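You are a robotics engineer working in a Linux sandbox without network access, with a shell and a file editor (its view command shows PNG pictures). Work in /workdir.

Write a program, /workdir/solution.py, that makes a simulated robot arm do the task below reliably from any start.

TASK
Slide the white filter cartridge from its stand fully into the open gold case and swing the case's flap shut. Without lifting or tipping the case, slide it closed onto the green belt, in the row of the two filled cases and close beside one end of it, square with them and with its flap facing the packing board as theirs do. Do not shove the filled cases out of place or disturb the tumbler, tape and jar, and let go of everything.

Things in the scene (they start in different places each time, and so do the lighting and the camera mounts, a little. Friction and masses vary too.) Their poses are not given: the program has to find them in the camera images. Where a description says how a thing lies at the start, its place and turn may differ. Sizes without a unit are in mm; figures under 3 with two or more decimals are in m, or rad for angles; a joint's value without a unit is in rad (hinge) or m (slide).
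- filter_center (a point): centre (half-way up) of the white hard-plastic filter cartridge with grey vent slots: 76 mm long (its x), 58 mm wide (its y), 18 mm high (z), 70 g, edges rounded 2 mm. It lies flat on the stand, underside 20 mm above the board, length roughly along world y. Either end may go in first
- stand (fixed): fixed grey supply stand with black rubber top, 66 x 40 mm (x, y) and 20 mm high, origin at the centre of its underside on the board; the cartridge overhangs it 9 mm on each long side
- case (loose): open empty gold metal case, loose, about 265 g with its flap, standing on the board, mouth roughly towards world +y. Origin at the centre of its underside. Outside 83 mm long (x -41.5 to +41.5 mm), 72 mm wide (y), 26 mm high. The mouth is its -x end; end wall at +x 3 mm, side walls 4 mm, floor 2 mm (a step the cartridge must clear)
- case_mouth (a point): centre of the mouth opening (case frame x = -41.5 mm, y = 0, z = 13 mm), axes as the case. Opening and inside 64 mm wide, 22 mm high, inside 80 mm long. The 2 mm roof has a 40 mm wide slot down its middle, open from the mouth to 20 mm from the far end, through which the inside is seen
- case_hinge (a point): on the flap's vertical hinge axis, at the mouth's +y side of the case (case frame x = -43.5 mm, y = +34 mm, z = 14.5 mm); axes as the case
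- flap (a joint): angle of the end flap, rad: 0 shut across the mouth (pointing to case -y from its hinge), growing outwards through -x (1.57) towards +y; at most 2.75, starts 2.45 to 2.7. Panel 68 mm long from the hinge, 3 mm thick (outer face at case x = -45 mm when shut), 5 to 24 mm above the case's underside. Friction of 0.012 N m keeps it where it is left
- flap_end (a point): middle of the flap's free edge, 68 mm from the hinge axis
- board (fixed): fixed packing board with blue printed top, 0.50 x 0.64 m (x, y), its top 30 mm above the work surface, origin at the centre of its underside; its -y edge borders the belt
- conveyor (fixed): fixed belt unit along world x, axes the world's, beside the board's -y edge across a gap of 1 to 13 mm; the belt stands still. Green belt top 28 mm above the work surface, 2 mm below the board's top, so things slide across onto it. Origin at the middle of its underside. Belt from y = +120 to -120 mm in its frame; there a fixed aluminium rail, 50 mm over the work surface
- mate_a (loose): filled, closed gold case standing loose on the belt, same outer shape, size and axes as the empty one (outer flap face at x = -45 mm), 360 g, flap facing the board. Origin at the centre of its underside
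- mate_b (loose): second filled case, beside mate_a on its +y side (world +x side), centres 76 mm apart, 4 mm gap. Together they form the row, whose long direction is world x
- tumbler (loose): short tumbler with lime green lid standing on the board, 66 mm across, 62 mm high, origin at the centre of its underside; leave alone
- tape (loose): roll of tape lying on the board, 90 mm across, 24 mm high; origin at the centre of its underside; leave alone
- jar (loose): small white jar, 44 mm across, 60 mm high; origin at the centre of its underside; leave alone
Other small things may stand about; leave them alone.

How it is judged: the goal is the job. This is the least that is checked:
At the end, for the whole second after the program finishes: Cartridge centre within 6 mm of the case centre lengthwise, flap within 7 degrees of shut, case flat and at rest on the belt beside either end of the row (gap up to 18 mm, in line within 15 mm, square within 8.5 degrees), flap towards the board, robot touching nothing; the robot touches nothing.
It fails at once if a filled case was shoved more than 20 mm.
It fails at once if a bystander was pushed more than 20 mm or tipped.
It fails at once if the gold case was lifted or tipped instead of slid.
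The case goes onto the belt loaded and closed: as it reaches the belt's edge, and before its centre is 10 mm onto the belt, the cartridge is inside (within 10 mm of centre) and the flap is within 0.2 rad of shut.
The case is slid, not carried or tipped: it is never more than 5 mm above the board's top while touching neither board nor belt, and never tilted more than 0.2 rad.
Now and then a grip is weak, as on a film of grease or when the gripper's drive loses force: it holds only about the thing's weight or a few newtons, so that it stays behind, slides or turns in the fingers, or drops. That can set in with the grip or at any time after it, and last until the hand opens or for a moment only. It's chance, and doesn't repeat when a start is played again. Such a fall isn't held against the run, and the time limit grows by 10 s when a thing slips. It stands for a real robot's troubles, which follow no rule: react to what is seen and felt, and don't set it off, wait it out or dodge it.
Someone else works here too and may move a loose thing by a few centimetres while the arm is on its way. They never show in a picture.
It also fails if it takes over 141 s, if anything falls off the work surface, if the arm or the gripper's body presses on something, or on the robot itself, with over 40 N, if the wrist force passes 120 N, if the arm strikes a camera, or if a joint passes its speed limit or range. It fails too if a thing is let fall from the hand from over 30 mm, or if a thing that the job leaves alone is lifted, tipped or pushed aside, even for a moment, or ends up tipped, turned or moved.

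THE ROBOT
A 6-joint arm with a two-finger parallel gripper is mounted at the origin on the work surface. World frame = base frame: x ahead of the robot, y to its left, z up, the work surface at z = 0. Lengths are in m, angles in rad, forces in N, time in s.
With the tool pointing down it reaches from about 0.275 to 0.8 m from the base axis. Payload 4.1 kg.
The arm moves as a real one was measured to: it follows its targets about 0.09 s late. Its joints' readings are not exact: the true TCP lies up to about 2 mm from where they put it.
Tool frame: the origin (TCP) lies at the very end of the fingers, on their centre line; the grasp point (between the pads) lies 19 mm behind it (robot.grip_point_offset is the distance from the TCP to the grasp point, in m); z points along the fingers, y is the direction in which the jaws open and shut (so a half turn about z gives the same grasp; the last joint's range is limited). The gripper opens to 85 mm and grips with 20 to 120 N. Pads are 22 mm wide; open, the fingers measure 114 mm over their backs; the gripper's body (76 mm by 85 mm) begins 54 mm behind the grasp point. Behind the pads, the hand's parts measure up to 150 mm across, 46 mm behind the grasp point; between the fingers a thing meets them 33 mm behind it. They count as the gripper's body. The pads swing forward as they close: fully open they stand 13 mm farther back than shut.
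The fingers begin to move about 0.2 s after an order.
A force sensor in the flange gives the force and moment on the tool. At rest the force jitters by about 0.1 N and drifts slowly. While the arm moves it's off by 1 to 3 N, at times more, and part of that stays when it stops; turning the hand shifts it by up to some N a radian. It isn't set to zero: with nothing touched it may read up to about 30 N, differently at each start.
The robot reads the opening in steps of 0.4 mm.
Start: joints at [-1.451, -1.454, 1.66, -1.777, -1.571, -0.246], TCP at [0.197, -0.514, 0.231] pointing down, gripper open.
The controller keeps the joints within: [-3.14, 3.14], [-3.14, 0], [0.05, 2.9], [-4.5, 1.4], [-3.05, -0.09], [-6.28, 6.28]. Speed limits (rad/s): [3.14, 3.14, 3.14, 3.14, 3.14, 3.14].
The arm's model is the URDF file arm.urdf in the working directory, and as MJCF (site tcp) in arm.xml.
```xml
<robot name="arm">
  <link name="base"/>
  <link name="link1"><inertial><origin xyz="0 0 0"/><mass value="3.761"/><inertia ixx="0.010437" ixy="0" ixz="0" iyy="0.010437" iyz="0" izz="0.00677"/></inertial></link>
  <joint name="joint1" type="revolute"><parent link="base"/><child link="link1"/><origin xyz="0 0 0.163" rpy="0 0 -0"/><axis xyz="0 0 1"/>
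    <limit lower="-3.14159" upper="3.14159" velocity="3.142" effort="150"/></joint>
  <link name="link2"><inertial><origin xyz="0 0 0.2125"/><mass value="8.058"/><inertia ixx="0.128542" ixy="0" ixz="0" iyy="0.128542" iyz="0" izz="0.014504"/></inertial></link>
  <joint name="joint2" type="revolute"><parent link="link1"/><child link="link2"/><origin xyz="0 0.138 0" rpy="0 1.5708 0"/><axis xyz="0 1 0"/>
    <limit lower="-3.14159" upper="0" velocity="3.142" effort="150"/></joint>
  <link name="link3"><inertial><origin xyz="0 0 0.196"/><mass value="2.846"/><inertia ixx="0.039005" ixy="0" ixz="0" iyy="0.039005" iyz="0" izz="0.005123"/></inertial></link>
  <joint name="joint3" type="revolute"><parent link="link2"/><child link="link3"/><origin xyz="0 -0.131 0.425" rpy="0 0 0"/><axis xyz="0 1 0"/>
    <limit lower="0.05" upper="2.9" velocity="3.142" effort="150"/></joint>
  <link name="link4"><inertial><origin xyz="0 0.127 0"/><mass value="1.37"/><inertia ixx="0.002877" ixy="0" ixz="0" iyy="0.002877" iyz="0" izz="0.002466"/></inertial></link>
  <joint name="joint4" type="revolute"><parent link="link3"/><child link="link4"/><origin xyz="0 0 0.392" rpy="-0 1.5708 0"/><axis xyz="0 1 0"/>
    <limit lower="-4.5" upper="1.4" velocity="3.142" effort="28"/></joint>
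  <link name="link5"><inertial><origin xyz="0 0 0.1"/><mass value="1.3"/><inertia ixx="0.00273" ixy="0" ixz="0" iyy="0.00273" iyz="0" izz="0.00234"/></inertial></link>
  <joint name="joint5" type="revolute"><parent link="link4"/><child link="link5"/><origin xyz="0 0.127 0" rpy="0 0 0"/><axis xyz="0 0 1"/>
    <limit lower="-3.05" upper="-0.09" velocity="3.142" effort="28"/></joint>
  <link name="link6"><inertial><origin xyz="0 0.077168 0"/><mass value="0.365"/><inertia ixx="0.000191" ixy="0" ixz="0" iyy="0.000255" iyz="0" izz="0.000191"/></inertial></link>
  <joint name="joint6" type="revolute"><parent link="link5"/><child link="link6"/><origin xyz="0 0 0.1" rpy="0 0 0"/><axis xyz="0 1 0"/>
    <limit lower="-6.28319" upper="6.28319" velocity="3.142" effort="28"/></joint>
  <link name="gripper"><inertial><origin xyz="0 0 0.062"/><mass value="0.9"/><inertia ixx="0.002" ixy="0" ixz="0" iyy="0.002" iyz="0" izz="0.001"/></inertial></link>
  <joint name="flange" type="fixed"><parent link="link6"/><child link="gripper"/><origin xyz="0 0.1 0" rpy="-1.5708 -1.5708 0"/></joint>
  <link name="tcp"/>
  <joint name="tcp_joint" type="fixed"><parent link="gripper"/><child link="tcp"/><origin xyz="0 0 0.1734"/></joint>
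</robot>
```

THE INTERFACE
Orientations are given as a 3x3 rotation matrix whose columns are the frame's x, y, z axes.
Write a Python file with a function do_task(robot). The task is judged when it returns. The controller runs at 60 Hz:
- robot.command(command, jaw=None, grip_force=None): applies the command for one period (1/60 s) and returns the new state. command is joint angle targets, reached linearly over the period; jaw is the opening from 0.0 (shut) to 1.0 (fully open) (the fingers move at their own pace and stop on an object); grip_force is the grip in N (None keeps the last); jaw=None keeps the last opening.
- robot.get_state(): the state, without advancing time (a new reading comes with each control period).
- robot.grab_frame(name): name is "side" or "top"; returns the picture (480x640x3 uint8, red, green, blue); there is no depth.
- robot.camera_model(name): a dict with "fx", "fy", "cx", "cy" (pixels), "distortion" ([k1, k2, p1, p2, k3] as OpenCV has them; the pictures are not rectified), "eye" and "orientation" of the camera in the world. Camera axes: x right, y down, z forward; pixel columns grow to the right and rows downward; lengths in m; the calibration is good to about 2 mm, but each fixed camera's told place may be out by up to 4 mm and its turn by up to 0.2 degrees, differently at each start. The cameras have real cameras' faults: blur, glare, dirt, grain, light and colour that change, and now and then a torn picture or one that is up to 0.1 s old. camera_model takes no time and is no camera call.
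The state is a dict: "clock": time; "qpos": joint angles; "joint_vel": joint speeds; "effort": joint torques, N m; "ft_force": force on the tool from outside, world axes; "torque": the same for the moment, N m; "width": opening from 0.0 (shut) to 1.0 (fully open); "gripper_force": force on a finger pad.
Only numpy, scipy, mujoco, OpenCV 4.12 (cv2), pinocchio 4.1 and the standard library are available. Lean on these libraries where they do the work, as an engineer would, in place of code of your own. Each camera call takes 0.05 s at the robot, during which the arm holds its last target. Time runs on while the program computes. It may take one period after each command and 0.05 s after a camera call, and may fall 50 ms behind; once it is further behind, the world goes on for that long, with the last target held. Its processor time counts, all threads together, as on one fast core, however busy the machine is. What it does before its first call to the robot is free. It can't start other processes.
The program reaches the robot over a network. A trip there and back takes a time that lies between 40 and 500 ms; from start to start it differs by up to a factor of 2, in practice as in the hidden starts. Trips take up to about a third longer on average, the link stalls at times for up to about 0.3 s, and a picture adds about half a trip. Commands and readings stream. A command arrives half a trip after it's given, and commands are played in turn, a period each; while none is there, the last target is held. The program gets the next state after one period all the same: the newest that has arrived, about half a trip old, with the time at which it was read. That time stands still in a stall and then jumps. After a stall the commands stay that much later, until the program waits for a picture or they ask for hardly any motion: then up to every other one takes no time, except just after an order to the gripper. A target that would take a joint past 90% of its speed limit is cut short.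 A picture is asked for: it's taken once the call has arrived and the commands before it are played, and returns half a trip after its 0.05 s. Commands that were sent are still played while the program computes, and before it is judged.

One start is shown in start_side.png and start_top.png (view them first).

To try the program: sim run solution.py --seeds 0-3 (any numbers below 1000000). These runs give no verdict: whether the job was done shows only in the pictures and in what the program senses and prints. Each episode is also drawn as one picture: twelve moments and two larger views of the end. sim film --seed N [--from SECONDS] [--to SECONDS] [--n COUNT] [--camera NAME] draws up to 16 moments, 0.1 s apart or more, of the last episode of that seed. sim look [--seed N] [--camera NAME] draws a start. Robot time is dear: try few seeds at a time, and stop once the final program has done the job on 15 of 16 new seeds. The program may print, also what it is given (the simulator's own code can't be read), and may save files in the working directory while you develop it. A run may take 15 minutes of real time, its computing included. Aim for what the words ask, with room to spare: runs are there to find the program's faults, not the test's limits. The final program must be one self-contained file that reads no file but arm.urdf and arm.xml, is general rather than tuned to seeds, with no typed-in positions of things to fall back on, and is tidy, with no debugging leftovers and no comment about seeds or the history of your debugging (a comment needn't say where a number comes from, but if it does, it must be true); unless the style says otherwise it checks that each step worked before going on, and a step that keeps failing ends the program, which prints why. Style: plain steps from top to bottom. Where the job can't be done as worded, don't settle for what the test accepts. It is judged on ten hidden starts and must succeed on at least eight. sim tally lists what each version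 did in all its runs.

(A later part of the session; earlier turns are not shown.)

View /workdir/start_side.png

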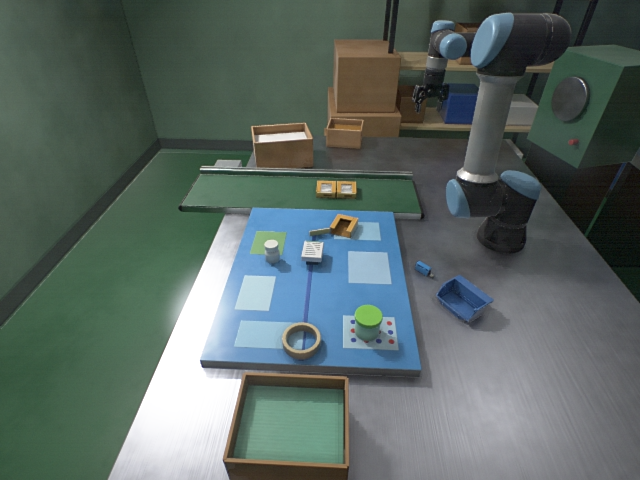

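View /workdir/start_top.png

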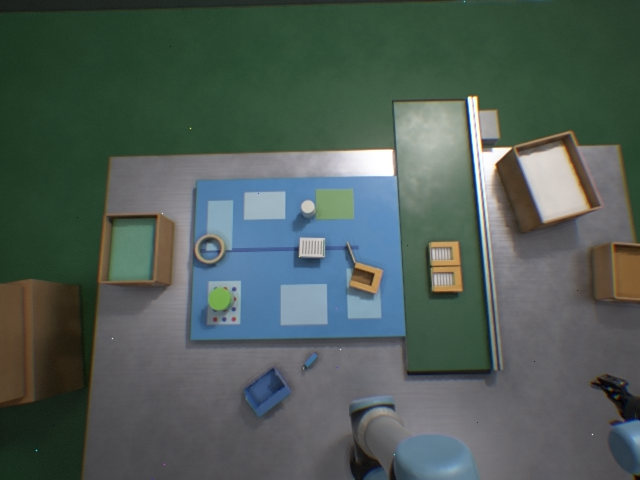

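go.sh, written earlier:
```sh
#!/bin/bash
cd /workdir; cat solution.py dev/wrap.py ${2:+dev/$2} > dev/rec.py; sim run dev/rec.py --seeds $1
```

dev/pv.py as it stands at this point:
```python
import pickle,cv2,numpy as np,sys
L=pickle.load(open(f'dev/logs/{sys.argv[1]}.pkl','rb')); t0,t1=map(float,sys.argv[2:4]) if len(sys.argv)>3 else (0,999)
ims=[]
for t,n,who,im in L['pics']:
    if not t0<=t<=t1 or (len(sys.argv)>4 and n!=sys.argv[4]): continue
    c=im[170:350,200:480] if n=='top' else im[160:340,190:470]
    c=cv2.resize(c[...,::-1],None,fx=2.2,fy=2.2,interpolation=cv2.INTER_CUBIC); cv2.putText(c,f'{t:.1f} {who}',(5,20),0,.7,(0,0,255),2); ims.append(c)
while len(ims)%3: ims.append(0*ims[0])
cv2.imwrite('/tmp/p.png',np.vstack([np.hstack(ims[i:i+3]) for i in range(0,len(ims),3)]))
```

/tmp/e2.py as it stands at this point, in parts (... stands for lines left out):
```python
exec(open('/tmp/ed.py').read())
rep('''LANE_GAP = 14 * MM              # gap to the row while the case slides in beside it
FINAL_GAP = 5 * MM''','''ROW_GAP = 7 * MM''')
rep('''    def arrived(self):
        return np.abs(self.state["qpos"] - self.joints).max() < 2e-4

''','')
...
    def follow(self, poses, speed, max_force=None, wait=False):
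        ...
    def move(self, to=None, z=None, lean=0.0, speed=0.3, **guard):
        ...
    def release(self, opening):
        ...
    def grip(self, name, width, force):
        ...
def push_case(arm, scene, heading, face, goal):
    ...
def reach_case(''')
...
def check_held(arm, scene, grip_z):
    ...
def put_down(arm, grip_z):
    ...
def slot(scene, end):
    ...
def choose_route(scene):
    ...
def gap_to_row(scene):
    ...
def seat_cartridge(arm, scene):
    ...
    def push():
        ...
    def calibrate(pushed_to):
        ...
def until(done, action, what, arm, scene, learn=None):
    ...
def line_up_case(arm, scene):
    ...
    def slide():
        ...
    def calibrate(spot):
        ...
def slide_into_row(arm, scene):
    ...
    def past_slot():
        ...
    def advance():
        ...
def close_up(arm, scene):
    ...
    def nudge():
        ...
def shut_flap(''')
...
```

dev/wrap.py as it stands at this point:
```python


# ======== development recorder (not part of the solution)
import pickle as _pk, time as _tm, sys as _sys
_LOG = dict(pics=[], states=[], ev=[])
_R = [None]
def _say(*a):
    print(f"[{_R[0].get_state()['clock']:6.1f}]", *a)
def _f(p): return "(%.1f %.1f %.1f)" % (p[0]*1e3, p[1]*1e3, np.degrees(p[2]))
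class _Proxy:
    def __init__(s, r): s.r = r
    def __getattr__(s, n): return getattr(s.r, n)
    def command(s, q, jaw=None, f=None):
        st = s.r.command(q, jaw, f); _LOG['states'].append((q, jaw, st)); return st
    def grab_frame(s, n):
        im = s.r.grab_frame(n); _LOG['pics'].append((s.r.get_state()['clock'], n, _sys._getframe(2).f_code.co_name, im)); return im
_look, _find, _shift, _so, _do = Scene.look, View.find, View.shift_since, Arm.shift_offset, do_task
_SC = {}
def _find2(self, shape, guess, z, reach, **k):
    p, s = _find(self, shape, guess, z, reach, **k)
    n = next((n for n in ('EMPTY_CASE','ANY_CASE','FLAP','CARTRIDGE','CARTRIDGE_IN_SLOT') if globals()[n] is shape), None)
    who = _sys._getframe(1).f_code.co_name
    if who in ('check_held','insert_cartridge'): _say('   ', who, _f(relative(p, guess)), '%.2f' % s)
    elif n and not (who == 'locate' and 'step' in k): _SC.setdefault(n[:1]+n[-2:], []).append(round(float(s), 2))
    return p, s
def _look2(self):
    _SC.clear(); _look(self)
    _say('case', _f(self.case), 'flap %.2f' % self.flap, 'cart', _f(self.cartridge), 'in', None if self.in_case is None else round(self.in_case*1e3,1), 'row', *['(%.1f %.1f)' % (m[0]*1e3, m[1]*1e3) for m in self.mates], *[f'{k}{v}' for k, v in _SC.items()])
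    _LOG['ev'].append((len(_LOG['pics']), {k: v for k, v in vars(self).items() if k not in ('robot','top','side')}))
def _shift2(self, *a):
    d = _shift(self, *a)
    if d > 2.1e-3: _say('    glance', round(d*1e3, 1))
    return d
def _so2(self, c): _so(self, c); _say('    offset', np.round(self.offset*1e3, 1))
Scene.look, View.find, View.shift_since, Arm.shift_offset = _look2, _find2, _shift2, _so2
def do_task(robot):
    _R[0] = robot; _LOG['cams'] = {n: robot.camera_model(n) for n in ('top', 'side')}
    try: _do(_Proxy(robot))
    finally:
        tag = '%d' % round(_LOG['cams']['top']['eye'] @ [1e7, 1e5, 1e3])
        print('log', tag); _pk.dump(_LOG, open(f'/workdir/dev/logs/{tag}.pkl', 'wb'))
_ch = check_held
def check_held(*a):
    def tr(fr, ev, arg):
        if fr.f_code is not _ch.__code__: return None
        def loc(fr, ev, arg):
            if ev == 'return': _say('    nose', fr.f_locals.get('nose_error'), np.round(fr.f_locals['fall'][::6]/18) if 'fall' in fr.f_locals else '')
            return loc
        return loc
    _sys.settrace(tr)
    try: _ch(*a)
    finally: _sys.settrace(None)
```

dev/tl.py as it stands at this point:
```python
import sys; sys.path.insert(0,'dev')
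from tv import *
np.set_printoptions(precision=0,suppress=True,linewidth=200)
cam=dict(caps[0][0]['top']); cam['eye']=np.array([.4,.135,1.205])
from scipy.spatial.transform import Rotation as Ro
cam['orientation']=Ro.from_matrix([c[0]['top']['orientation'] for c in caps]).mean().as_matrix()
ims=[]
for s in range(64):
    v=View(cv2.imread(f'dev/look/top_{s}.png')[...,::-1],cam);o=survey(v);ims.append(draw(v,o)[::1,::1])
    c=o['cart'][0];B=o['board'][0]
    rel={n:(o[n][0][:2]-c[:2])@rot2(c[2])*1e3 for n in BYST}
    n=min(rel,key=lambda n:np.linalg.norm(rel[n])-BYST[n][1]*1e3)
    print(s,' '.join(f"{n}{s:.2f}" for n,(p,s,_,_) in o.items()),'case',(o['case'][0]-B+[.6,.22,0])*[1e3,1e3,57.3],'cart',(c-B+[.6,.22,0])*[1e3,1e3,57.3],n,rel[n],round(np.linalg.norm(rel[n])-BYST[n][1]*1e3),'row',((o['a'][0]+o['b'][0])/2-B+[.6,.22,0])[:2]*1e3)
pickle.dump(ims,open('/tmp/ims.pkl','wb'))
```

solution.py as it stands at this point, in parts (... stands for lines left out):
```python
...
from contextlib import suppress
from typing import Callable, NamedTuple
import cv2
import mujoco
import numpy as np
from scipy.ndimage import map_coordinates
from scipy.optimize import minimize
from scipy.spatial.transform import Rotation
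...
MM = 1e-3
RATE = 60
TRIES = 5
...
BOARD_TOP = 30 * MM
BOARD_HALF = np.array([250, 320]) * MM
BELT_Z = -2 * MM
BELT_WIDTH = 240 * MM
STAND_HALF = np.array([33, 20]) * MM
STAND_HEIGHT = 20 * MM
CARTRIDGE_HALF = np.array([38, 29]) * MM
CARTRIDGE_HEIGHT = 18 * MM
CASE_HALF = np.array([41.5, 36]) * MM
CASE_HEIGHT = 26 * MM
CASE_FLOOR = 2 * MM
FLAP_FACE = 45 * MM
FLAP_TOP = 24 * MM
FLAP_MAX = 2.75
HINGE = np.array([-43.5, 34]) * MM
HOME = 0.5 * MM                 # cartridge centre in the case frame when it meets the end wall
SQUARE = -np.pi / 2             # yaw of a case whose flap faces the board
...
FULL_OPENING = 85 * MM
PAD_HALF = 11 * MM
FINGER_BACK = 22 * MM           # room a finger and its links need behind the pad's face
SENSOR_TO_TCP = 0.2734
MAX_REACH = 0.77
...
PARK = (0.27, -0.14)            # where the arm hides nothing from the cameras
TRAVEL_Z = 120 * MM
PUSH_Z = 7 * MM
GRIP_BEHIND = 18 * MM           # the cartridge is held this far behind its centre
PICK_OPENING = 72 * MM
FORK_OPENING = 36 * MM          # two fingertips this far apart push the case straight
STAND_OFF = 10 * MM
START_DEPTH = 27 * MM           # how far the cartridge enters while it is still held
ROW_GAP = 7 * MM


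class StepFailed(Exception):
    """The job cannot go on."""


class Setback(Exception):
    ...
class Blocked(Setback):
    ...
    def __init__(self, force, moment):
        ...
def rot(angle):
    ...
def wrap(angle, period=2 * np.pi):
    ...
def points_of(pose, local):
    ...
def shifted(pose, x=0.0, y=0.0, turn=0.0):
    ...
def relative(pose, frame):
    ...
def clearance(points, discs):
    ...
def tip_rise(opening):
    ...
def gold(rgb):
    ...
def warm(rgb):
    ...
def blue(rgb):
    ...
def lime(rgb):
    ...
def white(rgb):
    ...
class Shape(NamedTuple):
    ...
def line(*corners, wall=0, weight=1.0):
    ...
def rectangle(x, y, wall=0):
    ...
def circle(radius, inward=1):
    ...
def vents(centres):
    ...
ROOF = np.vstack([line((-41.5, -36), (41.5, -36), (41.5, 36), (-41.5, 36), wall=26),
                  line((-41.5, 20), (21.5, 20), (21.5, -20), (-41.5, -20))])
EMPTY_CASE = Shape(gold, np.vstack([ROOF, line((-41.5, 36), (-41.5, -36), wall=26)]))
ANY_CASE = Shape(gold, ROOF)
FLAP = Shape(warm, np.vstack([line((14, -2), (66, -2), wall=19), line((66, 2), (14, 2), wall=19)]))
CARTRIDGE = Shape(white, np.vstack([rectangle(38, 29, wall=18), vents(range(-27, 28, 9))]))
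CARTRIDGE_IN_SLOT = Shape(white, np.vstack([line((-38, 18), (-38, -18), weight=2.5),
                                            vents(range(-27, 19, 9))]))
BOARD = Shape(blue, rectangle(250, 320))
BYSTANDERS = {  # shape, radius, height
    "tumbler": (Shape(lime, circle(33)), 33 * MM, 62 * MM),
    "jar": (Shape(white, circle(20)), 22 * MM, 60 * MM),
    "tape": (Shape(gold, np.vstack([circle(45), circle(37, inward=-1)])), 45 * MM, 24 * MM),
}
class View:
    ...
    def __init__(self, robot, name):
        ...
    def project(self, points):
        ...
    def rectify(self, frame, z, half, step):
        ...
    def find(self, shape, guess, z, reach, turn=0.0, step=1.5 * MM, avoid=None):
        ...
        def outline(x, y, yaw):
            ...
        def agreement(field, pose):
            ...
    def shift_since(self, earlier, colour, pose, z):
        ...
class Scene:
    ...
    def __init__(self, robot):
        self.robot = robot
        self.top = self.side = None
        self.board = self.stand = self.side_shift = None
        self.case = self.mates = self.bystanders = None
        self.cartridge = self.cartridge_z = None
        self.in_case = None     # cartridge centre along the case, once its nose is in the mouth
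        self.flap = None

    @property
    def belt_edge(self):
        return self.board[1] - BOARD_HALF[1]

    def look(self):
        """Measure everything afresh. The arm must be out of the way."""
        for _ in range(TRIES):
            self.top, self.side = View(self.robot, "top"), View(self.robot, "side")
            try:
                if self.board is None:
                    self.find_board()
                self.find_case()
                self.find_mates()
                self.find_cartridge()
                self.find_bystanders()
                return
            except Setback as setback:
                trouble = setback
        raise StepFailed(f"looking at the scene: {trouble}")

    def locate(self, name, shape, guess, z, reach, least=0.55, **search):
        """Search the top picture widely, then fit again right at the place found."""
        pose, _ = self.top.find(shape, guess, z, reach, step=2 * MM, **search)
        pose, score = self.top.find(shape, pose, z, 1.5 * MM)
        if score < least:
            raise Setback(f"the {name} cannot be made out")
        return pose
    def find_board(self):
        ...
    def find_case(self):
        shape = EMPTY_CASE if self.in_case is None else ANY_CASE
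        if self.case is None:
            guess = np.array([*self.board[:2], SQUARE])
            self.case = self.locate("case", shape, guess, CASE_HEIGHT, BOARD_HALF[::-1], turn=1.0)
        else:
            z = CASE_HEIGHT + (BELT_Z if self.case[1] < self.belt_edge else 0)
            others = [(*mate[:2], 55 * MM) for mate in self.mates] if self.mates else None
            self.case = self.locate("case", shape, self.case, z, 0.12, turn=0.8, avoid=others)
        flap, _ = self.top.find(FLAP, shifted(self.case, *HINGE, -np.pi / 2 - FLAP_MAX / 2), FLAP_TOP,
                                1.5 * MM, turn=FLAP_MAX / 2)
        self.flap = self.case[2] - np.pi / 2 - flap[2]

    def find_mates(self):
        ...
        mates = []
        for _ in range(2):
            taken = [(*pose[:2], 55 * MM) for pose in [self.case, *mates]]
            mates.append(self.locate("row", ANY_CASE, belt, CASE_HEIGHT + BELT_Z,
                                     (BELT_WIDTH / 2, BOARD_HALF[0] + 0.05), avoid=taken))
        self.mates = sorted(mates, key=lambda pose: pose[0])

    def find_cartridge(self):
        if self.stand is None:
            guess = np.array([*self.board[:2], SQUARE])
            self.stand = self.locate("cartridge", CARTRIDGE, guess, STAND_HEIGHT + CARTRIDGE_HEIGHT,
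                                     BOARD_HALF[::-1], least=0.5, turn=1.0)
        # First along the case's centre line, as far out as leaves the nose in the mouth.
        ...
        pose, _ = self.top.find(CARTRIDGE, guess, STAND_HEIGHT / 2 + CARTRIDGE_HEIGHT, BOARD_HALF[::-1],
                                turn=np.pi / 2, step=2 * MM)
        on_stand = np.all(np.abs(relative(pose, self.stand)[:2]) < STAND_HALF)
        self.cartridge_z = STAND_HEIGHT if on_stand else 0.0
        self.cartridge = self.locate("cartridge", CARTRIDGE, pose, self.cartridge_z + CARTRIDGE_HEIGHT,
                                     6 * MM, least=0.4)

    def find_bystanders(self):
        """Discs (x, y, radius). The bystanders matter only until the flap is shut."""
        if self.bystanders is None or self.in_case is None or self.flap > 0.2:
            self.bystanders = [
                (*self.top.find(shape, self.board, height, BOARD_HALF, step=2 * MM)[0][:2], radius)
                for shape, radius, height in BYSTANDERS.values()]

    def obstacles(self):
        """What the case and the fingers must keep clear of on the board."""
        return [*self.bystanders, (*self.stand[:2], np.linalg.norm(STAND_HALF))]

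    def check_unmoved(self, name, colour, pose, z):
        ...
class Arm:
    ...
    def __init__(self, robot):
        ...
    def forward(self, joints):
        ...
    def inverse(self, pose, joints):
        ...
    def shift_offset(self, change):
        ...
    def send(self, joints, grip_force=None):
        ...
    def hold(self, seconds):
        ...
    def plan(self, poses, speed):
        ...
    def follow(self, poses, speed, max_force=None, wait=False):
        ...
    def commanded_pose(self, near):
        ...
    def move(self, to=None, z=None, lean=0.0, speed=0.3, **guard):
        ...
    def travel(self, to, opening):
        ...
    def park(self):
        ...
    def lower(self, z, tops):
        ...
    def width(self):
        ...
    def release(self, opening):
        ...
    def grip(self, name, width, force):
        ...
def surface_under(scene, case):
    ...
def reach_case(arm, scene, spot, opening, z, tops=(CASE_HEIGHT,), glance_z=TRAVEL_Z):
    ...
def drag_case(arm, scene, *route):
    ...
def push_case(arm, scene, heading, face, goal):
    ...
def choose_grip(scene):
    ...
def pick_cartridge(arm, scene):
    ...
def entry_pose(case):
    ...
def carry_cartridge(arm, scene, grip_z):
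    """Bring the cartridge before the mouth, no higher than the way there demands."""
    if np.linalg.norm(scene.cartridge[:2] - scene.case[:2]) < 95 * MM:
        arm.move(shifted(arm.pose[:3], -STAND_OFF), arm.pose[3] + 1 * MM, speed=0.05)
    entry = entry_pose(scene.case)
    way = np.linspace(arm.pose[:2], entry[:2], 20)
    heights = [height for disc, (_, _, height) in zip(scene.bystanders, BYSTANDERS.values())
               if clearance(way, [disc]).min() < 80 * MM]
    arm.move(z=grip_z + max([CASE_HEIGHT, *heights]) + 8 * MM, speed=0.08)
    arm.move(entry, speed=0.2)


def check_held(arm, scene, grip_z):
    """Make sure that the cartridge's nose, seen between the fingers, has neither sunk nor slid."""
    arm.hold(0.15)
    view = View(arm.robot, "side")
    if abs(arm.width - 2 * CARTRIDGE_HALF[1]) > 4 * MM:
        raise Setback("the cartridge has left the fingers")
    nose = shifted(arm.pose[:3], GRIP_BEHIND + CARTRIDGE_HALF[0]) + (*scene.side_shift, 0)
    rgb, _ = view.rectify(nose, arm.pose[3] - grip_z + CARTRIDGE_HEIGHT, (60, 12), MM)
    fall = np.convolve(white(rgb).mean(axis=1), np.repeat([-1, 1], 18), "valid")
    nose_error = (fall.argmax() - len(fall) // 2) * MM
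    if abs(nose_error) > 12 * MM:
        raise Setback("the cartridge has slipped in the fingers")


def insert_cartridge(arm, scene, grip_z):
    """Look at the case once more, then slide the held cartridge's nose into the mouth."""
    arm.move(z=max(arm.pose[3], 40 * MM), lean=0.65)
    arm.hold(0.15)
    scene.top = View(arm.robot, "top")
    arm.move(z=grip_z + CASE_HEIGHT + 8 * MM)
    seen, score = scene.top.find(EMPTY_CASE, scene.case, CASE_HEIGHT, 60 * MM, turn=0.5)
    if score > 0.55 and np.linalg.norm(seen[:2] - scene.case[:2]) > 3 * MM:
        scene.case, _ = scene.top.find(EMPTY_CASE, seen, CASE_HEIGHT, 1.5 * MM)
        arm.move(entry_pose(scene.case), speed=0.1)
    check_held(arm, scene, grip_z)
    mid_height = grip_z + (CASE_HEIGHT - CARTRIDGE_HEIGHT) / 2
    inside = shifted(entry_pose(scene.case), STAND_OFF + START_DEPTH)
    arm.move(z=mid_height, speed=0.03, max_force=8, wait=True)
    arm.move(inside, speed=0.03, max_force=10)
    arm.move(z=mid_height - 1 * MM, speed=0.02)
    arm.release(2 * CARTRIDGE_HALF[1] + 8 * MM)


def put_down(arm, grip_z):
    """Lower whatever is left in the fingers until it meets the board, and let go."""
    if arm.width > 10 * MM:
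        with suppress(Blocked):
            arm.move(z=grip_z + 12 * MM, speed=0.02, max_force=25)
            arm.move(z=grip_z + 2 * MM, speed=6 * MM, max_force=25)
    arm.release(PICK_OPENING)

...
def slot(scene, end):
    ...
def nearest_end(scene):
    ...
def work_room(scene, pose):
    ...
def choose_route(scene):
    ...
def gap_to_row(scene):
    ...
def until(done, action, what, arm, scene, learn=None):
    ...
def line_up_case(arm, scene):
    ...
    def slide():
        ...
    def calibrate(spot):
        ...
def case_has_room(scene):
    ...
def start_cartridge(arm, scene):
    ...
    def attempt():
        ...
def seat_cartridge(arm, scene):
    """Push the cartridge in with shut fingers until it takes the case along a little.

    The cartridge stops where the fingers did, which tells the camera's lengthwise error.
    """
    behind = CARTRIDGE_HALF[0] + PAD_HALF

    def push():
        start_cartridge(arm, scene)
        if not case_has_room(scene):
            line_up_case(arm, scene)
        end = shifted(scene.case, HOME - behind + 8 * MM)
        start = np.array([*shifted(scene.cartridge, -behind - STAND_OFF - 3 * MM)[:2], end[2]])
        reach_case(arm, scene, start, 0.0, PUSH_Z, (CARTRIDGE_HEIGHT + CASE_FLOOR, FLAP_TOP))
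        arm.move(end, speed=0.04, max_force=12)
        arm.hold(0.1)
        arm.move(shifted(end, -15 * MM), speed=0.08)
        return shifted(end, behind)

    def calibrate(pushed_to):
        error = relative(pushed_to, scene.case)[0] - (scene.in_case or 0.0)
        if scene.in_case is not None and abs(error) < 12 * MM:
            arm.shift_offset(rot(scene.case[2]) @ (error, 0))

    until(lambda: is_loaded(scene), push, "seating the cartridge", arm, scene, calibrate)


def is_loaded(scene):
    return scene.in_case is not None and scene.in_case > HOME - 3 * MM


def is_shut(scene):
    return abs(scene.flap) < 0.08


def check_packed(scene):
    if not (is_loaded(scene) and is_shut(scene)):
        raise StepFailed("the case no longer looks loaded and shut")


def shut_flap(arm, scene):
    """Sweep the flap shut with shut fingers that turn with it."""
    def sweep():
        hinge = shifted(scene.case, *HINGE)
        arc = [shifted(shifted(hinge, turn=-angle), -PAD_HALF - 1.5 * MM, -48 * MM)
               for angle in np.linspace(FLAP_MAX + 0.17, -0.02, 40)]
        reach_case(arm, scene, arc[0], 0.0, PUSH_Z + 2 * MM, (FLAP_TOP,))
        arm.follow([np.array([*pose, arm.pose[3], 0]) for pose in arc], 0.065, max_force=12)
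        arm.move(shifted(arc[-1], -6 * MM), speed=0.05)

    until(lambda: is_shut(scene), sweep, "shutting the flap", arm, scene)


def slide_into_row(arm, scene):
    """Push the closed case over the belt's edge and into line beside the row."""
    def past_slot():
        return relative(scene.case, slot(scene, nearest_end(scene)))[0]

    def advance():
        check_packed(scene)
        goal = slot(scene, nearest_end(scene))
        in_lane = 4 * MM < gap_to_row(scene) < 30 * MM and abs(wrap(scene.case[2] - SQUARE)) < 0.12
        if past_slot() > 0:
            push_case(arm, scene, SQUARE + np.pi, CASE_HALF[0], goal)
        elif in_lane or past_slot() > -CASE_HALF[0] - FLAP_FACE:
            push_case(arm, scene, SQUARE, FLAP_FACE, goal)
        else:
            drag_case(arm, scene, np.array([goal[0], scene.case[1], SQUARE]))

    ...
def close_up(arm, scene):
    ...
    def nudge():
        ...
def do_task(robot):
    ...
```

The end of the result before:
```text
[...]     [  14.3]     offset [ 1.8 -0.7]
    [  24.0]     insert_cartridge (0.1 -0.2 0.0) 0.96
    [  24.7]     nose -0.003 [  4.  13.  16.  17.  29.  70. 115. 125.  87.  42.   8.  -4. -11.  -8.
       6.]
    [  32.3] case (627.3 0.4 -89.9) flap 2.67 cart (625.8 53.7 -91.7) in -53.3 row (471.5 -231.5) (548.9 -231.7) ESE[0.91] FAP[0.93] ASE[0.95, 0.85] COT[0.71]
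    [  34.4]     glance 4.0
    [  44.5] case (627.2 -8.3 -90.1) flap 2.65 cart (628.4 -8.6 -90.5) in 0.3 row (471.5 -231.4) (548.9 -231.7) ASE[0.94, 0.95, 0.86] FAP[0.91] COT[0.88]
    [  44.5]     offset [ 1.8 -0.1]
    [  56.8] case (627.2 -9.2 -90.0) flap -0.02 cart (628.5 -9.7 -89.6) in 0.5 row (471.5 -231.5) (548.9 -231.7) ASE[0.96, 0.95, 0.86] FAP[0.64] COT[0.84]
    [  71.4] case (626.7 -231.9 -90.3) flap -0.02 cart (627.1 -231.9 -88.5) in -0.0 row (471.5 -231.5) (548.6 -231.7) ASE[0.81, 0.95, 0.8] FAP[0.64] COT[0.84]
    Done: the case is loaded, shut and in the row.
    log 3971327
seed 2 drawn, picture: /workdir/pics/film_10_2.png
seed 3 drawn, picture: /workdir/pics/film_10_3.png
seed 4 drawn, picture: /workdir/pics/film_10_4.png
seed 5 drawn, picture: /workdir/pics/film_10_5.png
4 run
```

```bash
cd /workdir; cat > dev/z.py <<'E'
import pickle,cv2,numpy as np,sys,glob,os
sys.path.insert(0,'.')
from solution import *
def view(L,i):
    v=View.__new__(View); v.model=L['cams'][L['pics'][i][1]]; v.image=L['pics'][i][3].astype('f4'); return v
def logs(): return [(os.path.basename(f)[:-4],pickle.load(open(f,'rb'))) for f in sorted(glob.glob('dev/logs/*.pkl'),key=os.path.getmtime)]
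def sheet(ims,n,f='/tmp/p.png'):
    ims=list(ims)
    while len(ims)%n: ims.append(0*ims[0])
    cv2.imwrite(f,np.vstack([np.hstack(ims[i:i+n]) for i in range(0,len(ims),n)]))
def crop(v,xy,z,r,k,txt=''):
    u=np.round(v.project(np.array([*xy,z+.03]))).astype(int)
    c=cv2.resize(v.image[u[1]-r:u[1]+r,u[0]-r:u[0]+r,::-1].astype('u1'),None,fx=k,fy=k,interpolation=cv2.INTER_CUBIC); cv2.putText(c,txt,(3,14),0,.5,(0,0,255),1); return c
if __name__=='__main__':
    A=[];B=[]
    for tag,L in logs():
        seen=0
        for i,(t,n,who,im) in enumerate(L['pics']):
            if who=='check_held' and not seen:
                e=[e for k,e in L['ev'] if k<=i][-1]; A.append(crop(view(L,i),e['case'][:2]+(0,.09),.05,28,6,tag)); seen=1
        for k,e in L['ev']:
            if e['flap']<1 and (e is L['ev'][-1][1] or e['case'][1]>-.1 and seen): seen=0; B.append(crop(view(L,k-2),e['case'][:2],.026,28,6,f"{tag} {e['flap']:.2f}"))
    sheet(A+[0*A[0]]*(-len(A)%5)+B,5)
E
python3 dev/z.py
```

View /tmp/p.png

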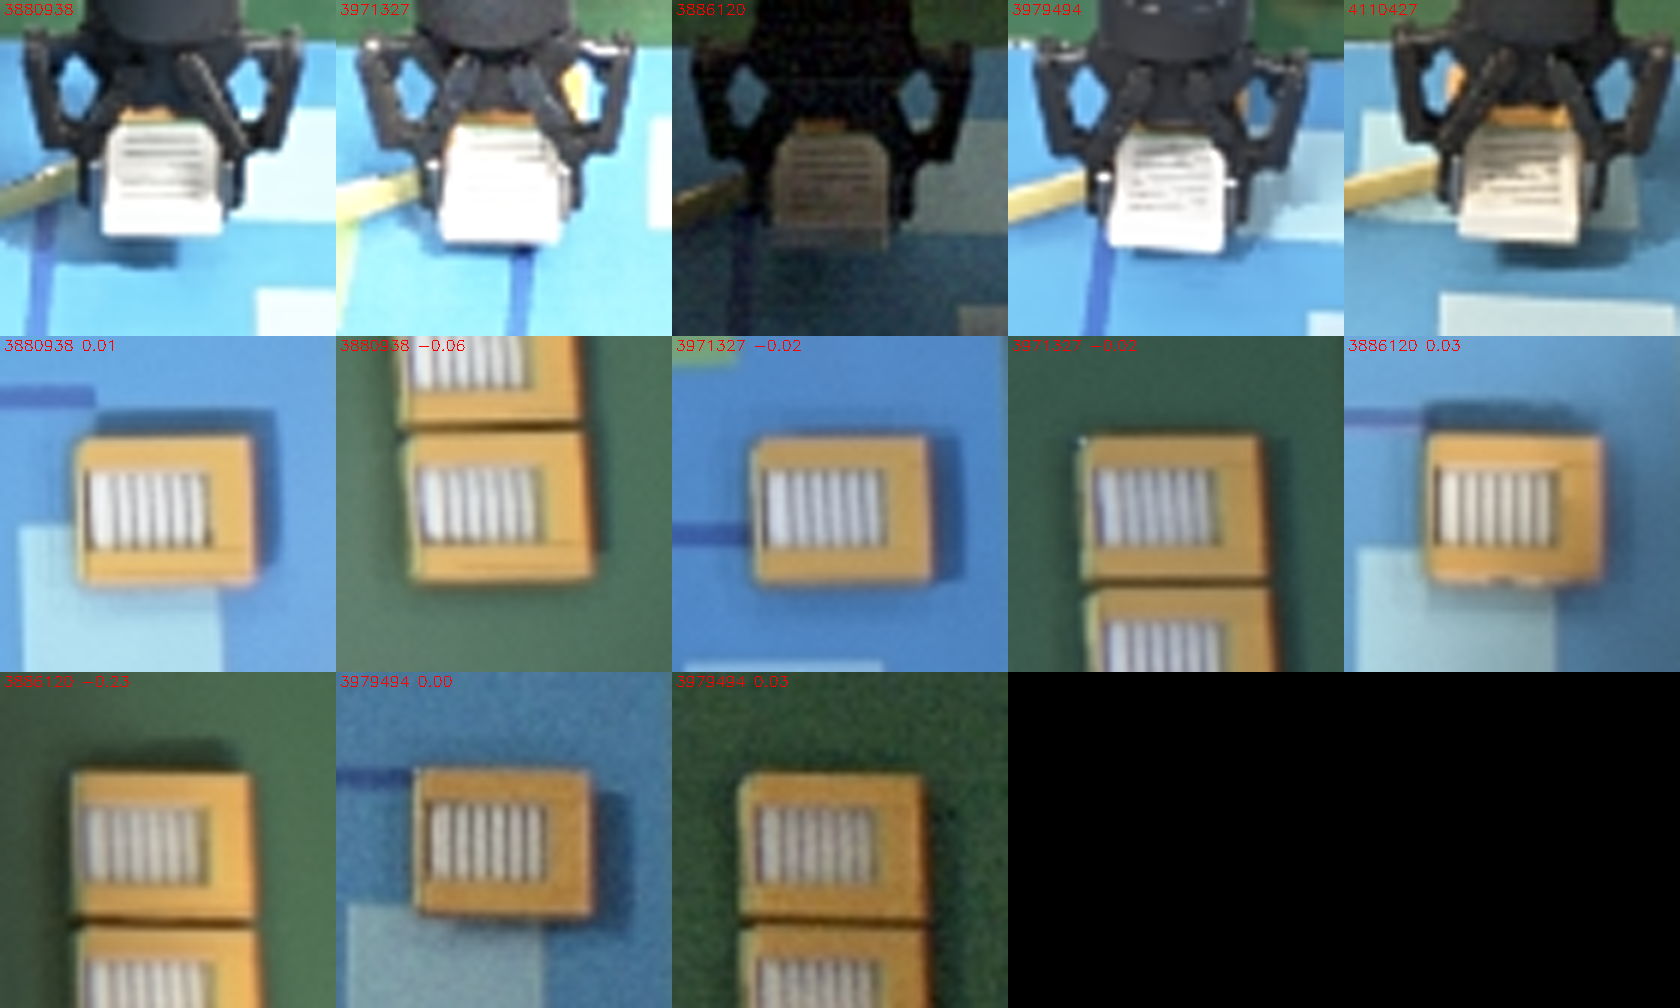

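```bash
cd /workdir; cat > /tmp/e3.py <<'E'
exec(open('/tmp/ed.py').read())
func('look','''
    def look(self):
        """Measure everything afresh. The arm must be out of the way."""
        for _ in range(TRIES):
            self.top, self.side = View(self.robot, "top"), View(self.robot, "side")
            try:
                if self.board is None:
                    self.find_board()
                self.find_case()
                self.find_mates()
                if not self.packed:
                    self.find_cartridge()
                    self.find_bystanders()
                return
            except Setback as setback:
                trouble = setback
        raise StepFailed(f"looking at the scene: {trouble}")
''','    ')
rep("        self.flap = None\n","        self.flap = None\n        self.packed = False     # the cartridge was seen right inside and need not be looked for\n")
rep('''        flap, _ = self.top.find(FLAP, shifted(self.case, *HINGE, -np.pi / 2 - FLAP_MAX / 2), FLAP_TOP,
                                1.5 * MM, turn=FLAP_MAX / 2)
        self.flap = self.case[2] - np.pi / 2 - flap[2]
''','''        half_open = shifted(self.case, *HINGE, -np.pi / 2 - FLAP_MAX / 2)
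        flap, score = self.top.find(FLAP, half_open, FLAP_TOP, 1.5 * MM, turn=FLAP_MAX / 2)
        stands_out = score > 0.55       # a shut flap merges with the case
        self.flap = max(self.case[2] - np.pi / 2 - flap[2], 0.0) if stands_out else 0.0
''')
func('find_cartridge','''
    def mouth_is_filled(self):
        """Does the slot's open end show something paler than gold?"""
        def paleness(x, half):
            rgb = self.top.rectify(shifted(self.case, x), CASE_HEIGHT, half, MM)[0].mean(axis=(0, 1))
            return rgb.min() / rgb.max()

        return paleness(-33 * MM, (4, 13)) > 0.65 * paleness(31 * MM, (4, 13)) + 0.35

    def find_cartridge(self):
        anywhere = np.array([*self.board[:2], SQUARE])
        if self.stand is None:
            self.stand = self.locate("cartridge", CARTRIDGE, anywhere, STAND_HEIGHT + CARTRIDGE_HEIGHT,
                                     BOARD_HALF[::-1], least=0.5, turn=1.0)
        if self.mouth_is_filled():
            outermost = CASE_HALF[0] + CARTRIDGE_HALF[0] - 8 * MM
            self.cartridge, _ = self.top.find(CARTRIDGE_IN_SLOT, shifted(self.case, -outermost / 2),
                                              CASE_FLOOR + CARTRIDGE_HEIGHT, (outermost / 2 + 3 * MM, 3 * MM),
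                                              turn=0.08)
            self.in_case = relative(self.cartridge, self.case)[0]
            return
        self.in_case = None
        pose, _ = self.top.find(CARTRIDGE, anywhere, STAND_HEIGHT / 2 + CARTRIDGE_HEIGHT, BOARD_HALF[::-1],
                                turn=np.pi / 2, step=2 * MM)
        on_stand = np.all(np.abs(relative(pose, self.stand)[:2]) < STAND_HALF)
        self.cartridge_z = STAND_HEIGHT if on_stand else 0.0
        self.cartridge = self.locate("cartridge", CARTRIDGE, pose, self.cartridge_z + CARTRIDGE_HEIGHT,
                                     6 * MM, least=0.4)
''','    ')
func('find_bystanders','''
    def find_bystanders(self):
        """As discs (x, y, radius)."""
        self.bystanders = [(*self.top.find(shape, self.board, height, BOARD_HALF, step=2 * MM)[0][:2], radius)
                           for shape, radius, height in BYSTANDERS.values()]
''','    ')
func('check_held','''
def check_held(arm):
    if abs(arm.width - 2 * CARTRIDGE_HALF[1]) > 4 * MM:
        raise Setback("the cartridge has slipped from the fingers")
''')
func('insert_cartridge','''
def insert_cartridge(arm, scene, grip_z):
    """Lean back to see the case once more, then slide the held cartridge's nose into the mouth."""
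    carry_z = arm.pose[3]
    arm.move(z=max(carry_z, 40 * MM), lean=0.65)
    arm.hold(0.15)
    view = View(arm.robot, "top")
    arm.move(z=carry_z)
    check_held(arm)
    seen, score = view.find(EMPTY_CASE, scene.case, CASE_HEIGHT, 60 * MM, turn=0.5)
    if score < 0.55:
        raise Setback("the case is not where it was")
    if np.linalg.norm(seen[:2] - scene.case[:2]) > 2 * MM:
        scene.case, _ = view.find(EMPTY_CASE, seen, CASE_HEIGHT, 1.5 * MM)
        arm.move(entry_pose(scene.case), speed=0.1)
    mid_height = grip_z + (CASE_HEIGHT - CARTRIDGE_HEIGHT) / 2
    arm.move(z=mid_height, speed=0.03, max_force=7, wait=True)
    check_held(arm)
    arm.move(shifted(entry_pose(scene.case), STAND_OFF + START_DEPTH), speed=0.03, max_force=10)
    arm.move(z=mid_height - 1 * MM, speed=0.02)
    arm.release(2 * CARTRIDGE_HALF[1] + 8 * MM)
''')
rep('''        arm.move(shifted(arm.pose[:3], -STAND_OFF), arm.pose[3] + 1 * MM, speed=0.05)''',
'''        # Its nose may be under the roof: draw it back before lifting.
        back = np.array([*arm.pose[:2] - rot(scene.case[2]) @ (15 * MM, 0), arm.pose[2]])
        arm.move(back, arm.pose[3] + 0.5 * MM, speed=0.05)''')
rep('''def is_loaded(scene):
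    return scene.in_case is not None and scene.in_case > HOME - 3 * MM


def is_shut(scene):
    return abs(scene.flap) < 0.08


def check_packed(scene):
    if not (is_loaded(scene) and is_shut(scene)):
        raise StepFailed("the case no longer looks loaded and shut")


''','')
rep('''    until(lambda: is_loaded(scene), push, "seating the cartridge", arm, scene, calibrate)
''','''    until(lambda: scene.in_case is not None and scene.in_case > HOME - 3 * MM, push,
          "seating the cartridge", arm, scene, calibrate)
    scene.packed = True
''')
func('shut_flap','''
def shut_flap(arm, scene):
    """Sweep the flap through its whole range with shut fingers that turn with it."""
    swept = False

    def sweep():
        nonlocal swept
        hinge = shifted(scene.case, *HINGE)
        arc = [shifted(shifted(hinge, turn=-angle), -PAD_HALF - 1.5 * MM, -48 * MM)
               for angle in np.linspace(FLAP_MAX + 0.17, -0.02, 40)]
        reach_case(arm, scene, arc[0], 0.0, PUSH_Z + 2 * MM, (FLAP_TOP,))
        arm.follow([np.array([*pose, arm.pose[3], 0]) for pose in arc], 0.065, max_force=12)
        arm.hold(0.1)
        arm.move(shifted(arc[-1], -6 * MM), speed=0.05)
        swept = True

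    until(lambda: swept and scene.flap < FLAP_SHUT, sweep, "shutting the flap", arm, scene)


def check_shut(scene):
    if scene.flap >= FLAP_SHUT:
        raise StepFailed("the flap has come open")
''')
s=s.replace("check_packed(scene)","check_shut(scene)")
rep("ROW_GAP = 7 * MM","ROW_GAP = 7 * MM\nFLAP_SHUT = 0.09")
save()
E
python3 /tmp/e3.py; python3 - <<'E'
s=open('/workdir/dev/wrap.py').read(); open('/workdir/dev/wrap.py','w').write(s[:s.index('_ch = check_held')])
E
cat > dev/t3.py <<'E'
import sys; sys.path.insert(0,'dev')
from z import *
def pale(v,case,x):
    rgb=v.rectify(shifted(case,x),CASE_HEIGHT,(4,13),MM)[0].mean((0,1)); return rgb.min()/rgb.max()
def rep(v,c):
    f,s=v.find(FLAP,shifted(c,*HINGE,-np.pi/2-FLAP_MAX/2),FLAP_TOP,1.5*MM,turn=FLAP_MAX/2)
    return '%+.2f/%.2f'%(pale(v,c,-.033)-.65*pale(v,c,.031)-.35,s)
for tag,L in logs():
    print(tag,*[('F' if e['in_case'] is not None else 'e')+rep(view(L,k-2),e['case']) for k,e in L['ev']])
if len(sys.argv)>1:
  cam=L['cams']['top']
  for s in range(64):
    v=View.__new__(View); v.model=cam; v.image=cv2.imread(f'dev/look/top_{s}.png')[...,::-1].astype('f4')
    c,_=v.find(EMPTY_CASE,np.array([.55,.1,SQUARE]),CASE_HEIGHT,.18,turn=.8,step=.002); print(s,rep(v,c),end=' | ')
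E
python3 dev/t3.py 1; dev/go.sh 18; dev/go.sh 8
```

```text
3880938 e-0.14/0.96 e-0.14/0.96 e-0.14/0.95 F+0.31/0.95 F+0.32/0.96 F+0.32/0.64 F+0.33/0.68 F+0.34/0.57 F+0.34/0.56
3971327 e-0.12/0.96 e-0.14/0.91 F+0.24/0.93 F+0.25/0.91 F+0.24/0.64 F+0.26/0.64
3886120 e-0.20/0.92 e-0.19/0.93 F+0.28/0.91 F+0.30/0.91 F+0.28/0.61 F+0.28/0.60 F+0.29/0.40
3979494 e-0.22/0.92 e-0.20/0.93 e-0.19/0.93 F+0.28/0.92 F+0.29/0.93 F+0.28/0.65 F+0.30/0.67 F+0.31/0.68
4110427 e-0.12/0.96 e-0.11/0.95 e-0.16/0.94 e-0.15/0.94 e-0.15/0.94 e-0.15/0.94 e-0.15/0.94 e-0.15/0.94
0 -0.17/0.96 | 1 -0.15/0.96 | 2 -0.20/0.93 | 3 -0.12/0.96 | 4 -0.20/0.93 | 5 -0.12/0.96 | 6 -0.16/0.94 | 7 -0.18/0.86 | 8 -0.20/0.95 | 9 -0.20/0.96 | 10 -0.14/0.96 | 11 -0.05/0.94 | 12 -0.17/0.95 | 13 -0.13/0.95 | 14 -0.08/0.88 | 15 -0.07/0.94 | 16 -0.19/0.94 | 17 -0.19/0.95 | 18 -0.23/0.95 | 19 -0.18/0.83 | 20 -0.15/0.95 | 21 -0.19/0.91 | 22 -0.17/0.95 | 23 -0.18/0.94 | 24 -0.16/0.91 | 25 -0.14/0.85 | 26 -0.07/0.92 | 27 -0.14/0.90 | 28 -0.15/0.90 | 29 -0.23/0.96 | 30 -0.13/0.93 | 31 -0.09/0.92 | 32 -0.10/0.88 | 33 -0.18/0.97 | 34 -0.21/0.93 | 35 -0.16/0.90 | 36 -0.10/0.94 | 37 -0.14/0.95 | 38 -0.20/0.94 | 39 +0.02/0.87 | 40 -0.17/0.93 | 41 -0.01/0.95 | 42 -0.08/0.85 | 43 -0.23/0.91 | 44 -0.09/0.95 | 45 -0.20/0.95 | 46 -0.09/0.92 | 47 -0.15/0.92 | 48 -0.19/0.94 | 49 -0.18/0.93 | 50 -0.15/0.93 | 51 -0.19/0.94 | 52 -0.21/0.85 | 53 -0.19/0.89 | 54 -0.24/0.97 | 55 -0.17/0.96 | 56 -0.16/0.95 | 57 -0.16/0.97 | 58 -0.03/0.87 | 59 -0.08/0.87 | 60 -0.12/0.91 | 61 -0.04/0.93 | 62 -0.18/0.96 | 63 -0.20/0.94 | seed 18: ran (112.16 s, 3.93 s of it while the program computed)
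  peaks (forces smoothed over 0.04 s; joint_speed as a share of its limit): {'wrist_N': 4.68, 'joint_speed': 0.57}; upsets: ['case was moved 35 mm at 4.1 s']
  printed:
    [   1.9] case (579.4 148.2 -60.4) flap 2.44 cart (545.3 383.4 -82.4) in None row (420.7 -211.4) (498.0 -211.6) ESE[0.95] FAP[0.95] ASE[0.96, 0.93] CGE[0.72, 0.72, 0.72]
    [   1.9]     offset [-0.2  1.4]
    [   5.4]     glance 34.0
    lining up the case: the case has been moved
    [   9.2] case (610.0 164.9 -60.3) flap 2.45 cart (545.3 383.4 -82.6) in None row (420.8 -211.3) (497.9 -211.5) ESE[0.95] FAP[0.94] ASE[0.96, 0.93] CGE[0.68, 0.69]
    [  21.4] case (576.9 3.8 -90.4) flap 2.46 cart (545.4 383.5 -82.6) in None row (420.8 -211.3) (497.9 -211.5) ESE[0.94] FAP[0.92] ASE[0.97, 0.93] CGE[0.64, 0.65]
    [  21.4]     offset [-0.1  1.4]
    [  31.6]     insert_cartridge (-0.0 -0.6 0.4) 0.97
    [  38.9] case (576.8 3.9 -90.5) flap 2.47 cart (573.5 58.1 -90.5) in -54.2 row (420.8 -211.2) (497.9 -211.5) ESE[0.89] FAP[0.91] ASE[0.97, 0.93] COT[0.52]
    [  50.4] case (577.0 -1.7 -91.0) flap 2.46 cart (577.6 -1.1 -88.7) in -0.6 row (420.8 -211.3) (497.9 -211.5) ASE[0.95, 0.97, 0.93] FAP[0.92] COT[0.76]
    [  50.4]     offset [-0.2 -2.1]
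    [  62.4] case (577.1 -3.3 -90.2) flap 1.55 cart (577.6 -1.1 -88.7) in -0.6 row (420.9 -211.2) (498.0 -211.5) ASE[0.96, 0.97, 0.94] FAP[0.84]
    [  74.6] case (577.3 -5.6 -89.4) flap 1.56 cart (577.6 -1.1 -88.7) in -0.6 row (420.9 -211.3) (497.9 -211.5) ASE[0.96, 0.97, 0.93] FAP[0.82]
    [  86.6] case (577.4 -7.6 -88.9) flap 1.57 cart (577.6 -1.1 -88.7) in -0.6 row (420.8 -211.2) (497.9 -211.5) ASE[0.96, 0.97, 0.93] FAP[0.83]
    [  98.6] case (577.6 -9.6 -88.6) flap 1.58 cart (577.6 -1.1 -88.7) in -0.6 row (420.8 -211.3) (497.9 -211.5) ASE[0.96, 0.97, 0.93] FAP[0.81]
    [ 110.6] case (577.7 -11.7 -88.3) flap 1.59 cart (577.6 -1.1 -88.7) in -0.6 row (420.8 -211.2) (498.0 -211.5) ASE[0.97, 0.97, 0.93] FAP[0.81]
    Stopped: shutting the flap: still not done after 5 tries (the result was not good enough)
    log 4069916
seed 18 drawn, picture: /workdir/pics/film_11_18.png
1 run
seed 8: ran (82.59 s, 3.32 s of it while the program computed)
  peaks (forces smoothed over 0.04 s; joint_speed as a share of its limit): {'wrist_N': 5.52, 'joint_speed': 0.57}; upsets: ['case was moved 16 mm at 4.4 s']
  printed:
    [   2.2] case (527.2 5.2 -70.2) flap 2.55 cart (529.8 420.3 -63.6) in None row (604.0 -215.4) (681.1 -215.6) ESE[0.92] FAP[0.94] ASE[0.96, 0.76] CGE[0.89, 0.88, 0.89]
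    [   2.2]     offset [-1.  -1.6]
    [   5.6]     glance 16.1
    lining up the case: the case has been moved
    [   9.7] case (536.3 18.3 -70.1) flap 2.56 cart (529.8 420.2 -63.3) in None row (603.9 -215.4) (681.2 -215.6) ESE[0.93] FAP[0.92] ASE[0.96, 0.76] CGE[0.88, 0.9]
    [  21.0] case (524.0 -2.2 -90.3) flap 2.55 cart (529.8 420.2 -63.2) in None row (603.9 -215.4) (681.2 -215.7) ESE[0.95] FAP[0.91] ASE[0.96, 0.76] CGE[0.89, 0.9]
    [  21.0]     offset [-0.  -1.6]
    [  32.6]     insert_cartridge (-0.1 0.0 -0.2) 0.92
    [  41.5] case (524.0 -2.1 -90.5) flap 2.54 cart (526.5 51.2 -90.7) in -53.4 row (603.9 -215.4) (681.1 -215.6) ESE[0.91] FAP[0.9] ASE[0.96, 0.76] COT[0.95]
    [  53.7] case (523.5 -14.5 -90.7) flap 2.54 cart (523.8 -14.3 -90.7) in -0.1 row (603.9 -215.4) (681.2 -215.6) ASE[0.92, 0.96, 0.76] FAP[0.91] COT[0.91]
    [  53.7]     offset [0.  2.1]
    [  66.5] case (523.5 -15.6 -90.3) flap 0.00 cart (523.8 -14.3 -90.7) in -0.1 row (603.9 -215.4) (681.1 -215.6) ASE[0.91, 0.96, 0.76] FAP[0.69]
    [  81.0] case (522.2 -216.5 -90.6) flap 0.00 cart (523.8 -14.3 -90.7) in -0.1 row (604.0 -215.4) (681.2 -215.6) ASE[0.96, 0.95, 0.76] FAP[0.44]
    Done: the case is loaded, shut and in the row.
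    log 4191526
seed 8 drawn, picture: /workdir/pics/film_12_8.png
1 run
```

```bash
cd /workdir; cat > dev/t3.py <<'E'
import sys; sys.path.insert(0,'dev')
from z import *
feats={'warm':warm,'gold':gold,'red':lambda c:c[...,0].copy(),'mix':lambda c:warm(c)+gold(c)}
def mean(v,case,x): return v.rectify(shifted(case,x),CASE_HEIGHT,(4,13),MM)[0].mean((0,1))
def rep(v,c):
    a,b=mean(v,c,-.033),mean(v,c,.031)
    o=[a.min()/a.max()-.65*b.min()/b.max()-.35,(a[2]-b[2])/warm(b)]
    for f in feats.values():
        p,s=v.find(Shape(f,FLAP.edges),shifted(c,*HINGE,-np.pi/2-FLAP_MAX/2),FLAP_TOP,1.5*MM,turn=FLAP_MAX/2); o+=[c[2]-np.pi/2-p[2],s]
    return o
np.set_printoptions(precision=2,suppress=True,linewidth=200,threshold=99999)
E_=[];F=[];S=[];ims=[]
for tag,L in logs():
    for k,e in L['ev']:
        r=rep(view(L,k-2),e['case']); (E_ if e['in_case'] is None else F).append(r)
        if e['flap']<2: S.append(r)
        if tag=='4069916' and len(ims)<10: ims.append(crop(view(L,k-2),e['case'][:2]+(0,.03),.026,35,5))
sheet(ims,5)
cam=L['cams']['top']
for s in range(64):
    v=View.__new__(View); v.model=cam; v.image=cv2.imread(f'dev/look/top_{s}.png')[...,::-1].astype('f4')
    c,_=v.find(EMPTY_CASE,np.array([.55,.1,SQUARE]),CASE_HEIGHT,.18,turn=.8,step=.002); E_.append(rep(v,c))
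print('empty\n',np.min(E_,0),'\n',np.max(E_,0)); print('full',np.min(F,0)[:2],np.max(F,0)[:2]); print(np.array(S))
E
python3 dev/t3.py
```

View /tmp/p.png

```text
empty
 [-0.27 -1.13  2.44  0.8   2.46  0.91  2.46  0.88  2.46  0.93] 
 [ 0.02 -0.02  2.71  0.97  2.71  0.98  2.71  0.98  2.71  0.98]
full [0.2  0.47] [0.34 1.33]
[[ 0.32  1.03  0.01  0.64  0.01  0.77  0.01  0.84  0.02  0.73]
 [ 0.33  0.99 -0.03  0.68  0.01  0.79  0.02  0.78  0.01  0.75]
 [ 0.34  0.92 -0.04  0.57  0.01  0.82  0.01  0.78  0.01  0.77]
 [ 0.34  0.93 -0.06  0.56 -0.02  0.79 -0.02  0.73 -0.02  0.76]
 [ 0.24  1.28 -0.02  0.64 -0.01  0.75 -0.01  0.78 -0.01  0.71]
 [ 0.26  1.11 -0.02  0.64  0.02  0.85  0.02  0.85  0.02  0.81]
 [ 0.28  1.09  0.03  0.61  1.57  0.75  1.57  0.84  1.57  0.86]
 [ 0.28  1.08  0.02  0.6   1.57  0.75  1.57  0.83  1.56  0.87]
 [ 0.29  0.47 -0.23  0.4   0.01  0.53  0.    0.22 -0.08  0.52]
 [ 0.28  0.87  0.    0.65 -0.    0.8  -0.    0.86 -0.    0.74]
 [ 0.3   0.76  0.03  0.67 -0.    0.83 -0.01  0.87  0.01  0.77]
 [ 0.31  0.77  0.03  0.68  0.    0.79 -0.01  0.82  0.01  0.77]
 [ 0.2   0.99  1.55  0.84 -0.    0.74 -0.01  0.77  1.55  0.8 ]
 [ 0.2   1.    1.56  0.82  0.02  0.73  1.56  0.85  0.03  0.71]
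 [ 0.21  1.    1.57  0.83 -0.    0.73  1.57  0.85  1.57  0.76]
 [ 0.21  1.    1.58  0.81  0.02  0.72  0.02  0.81  1.58  0.75]
 [ 0.21  1.01  1.59  0.81  0.01  0.74  0.01  0.74  1.58  0.74]
 [ 0.29  0.77 -0.    0.69 -0.01  0.76 -0.01  0.75 -0.01  0.74]
 [ 0.3   0.72 -0.17  0.44 -0.01  0.66 -0.01  0.57 -0.01  0.65]]
```

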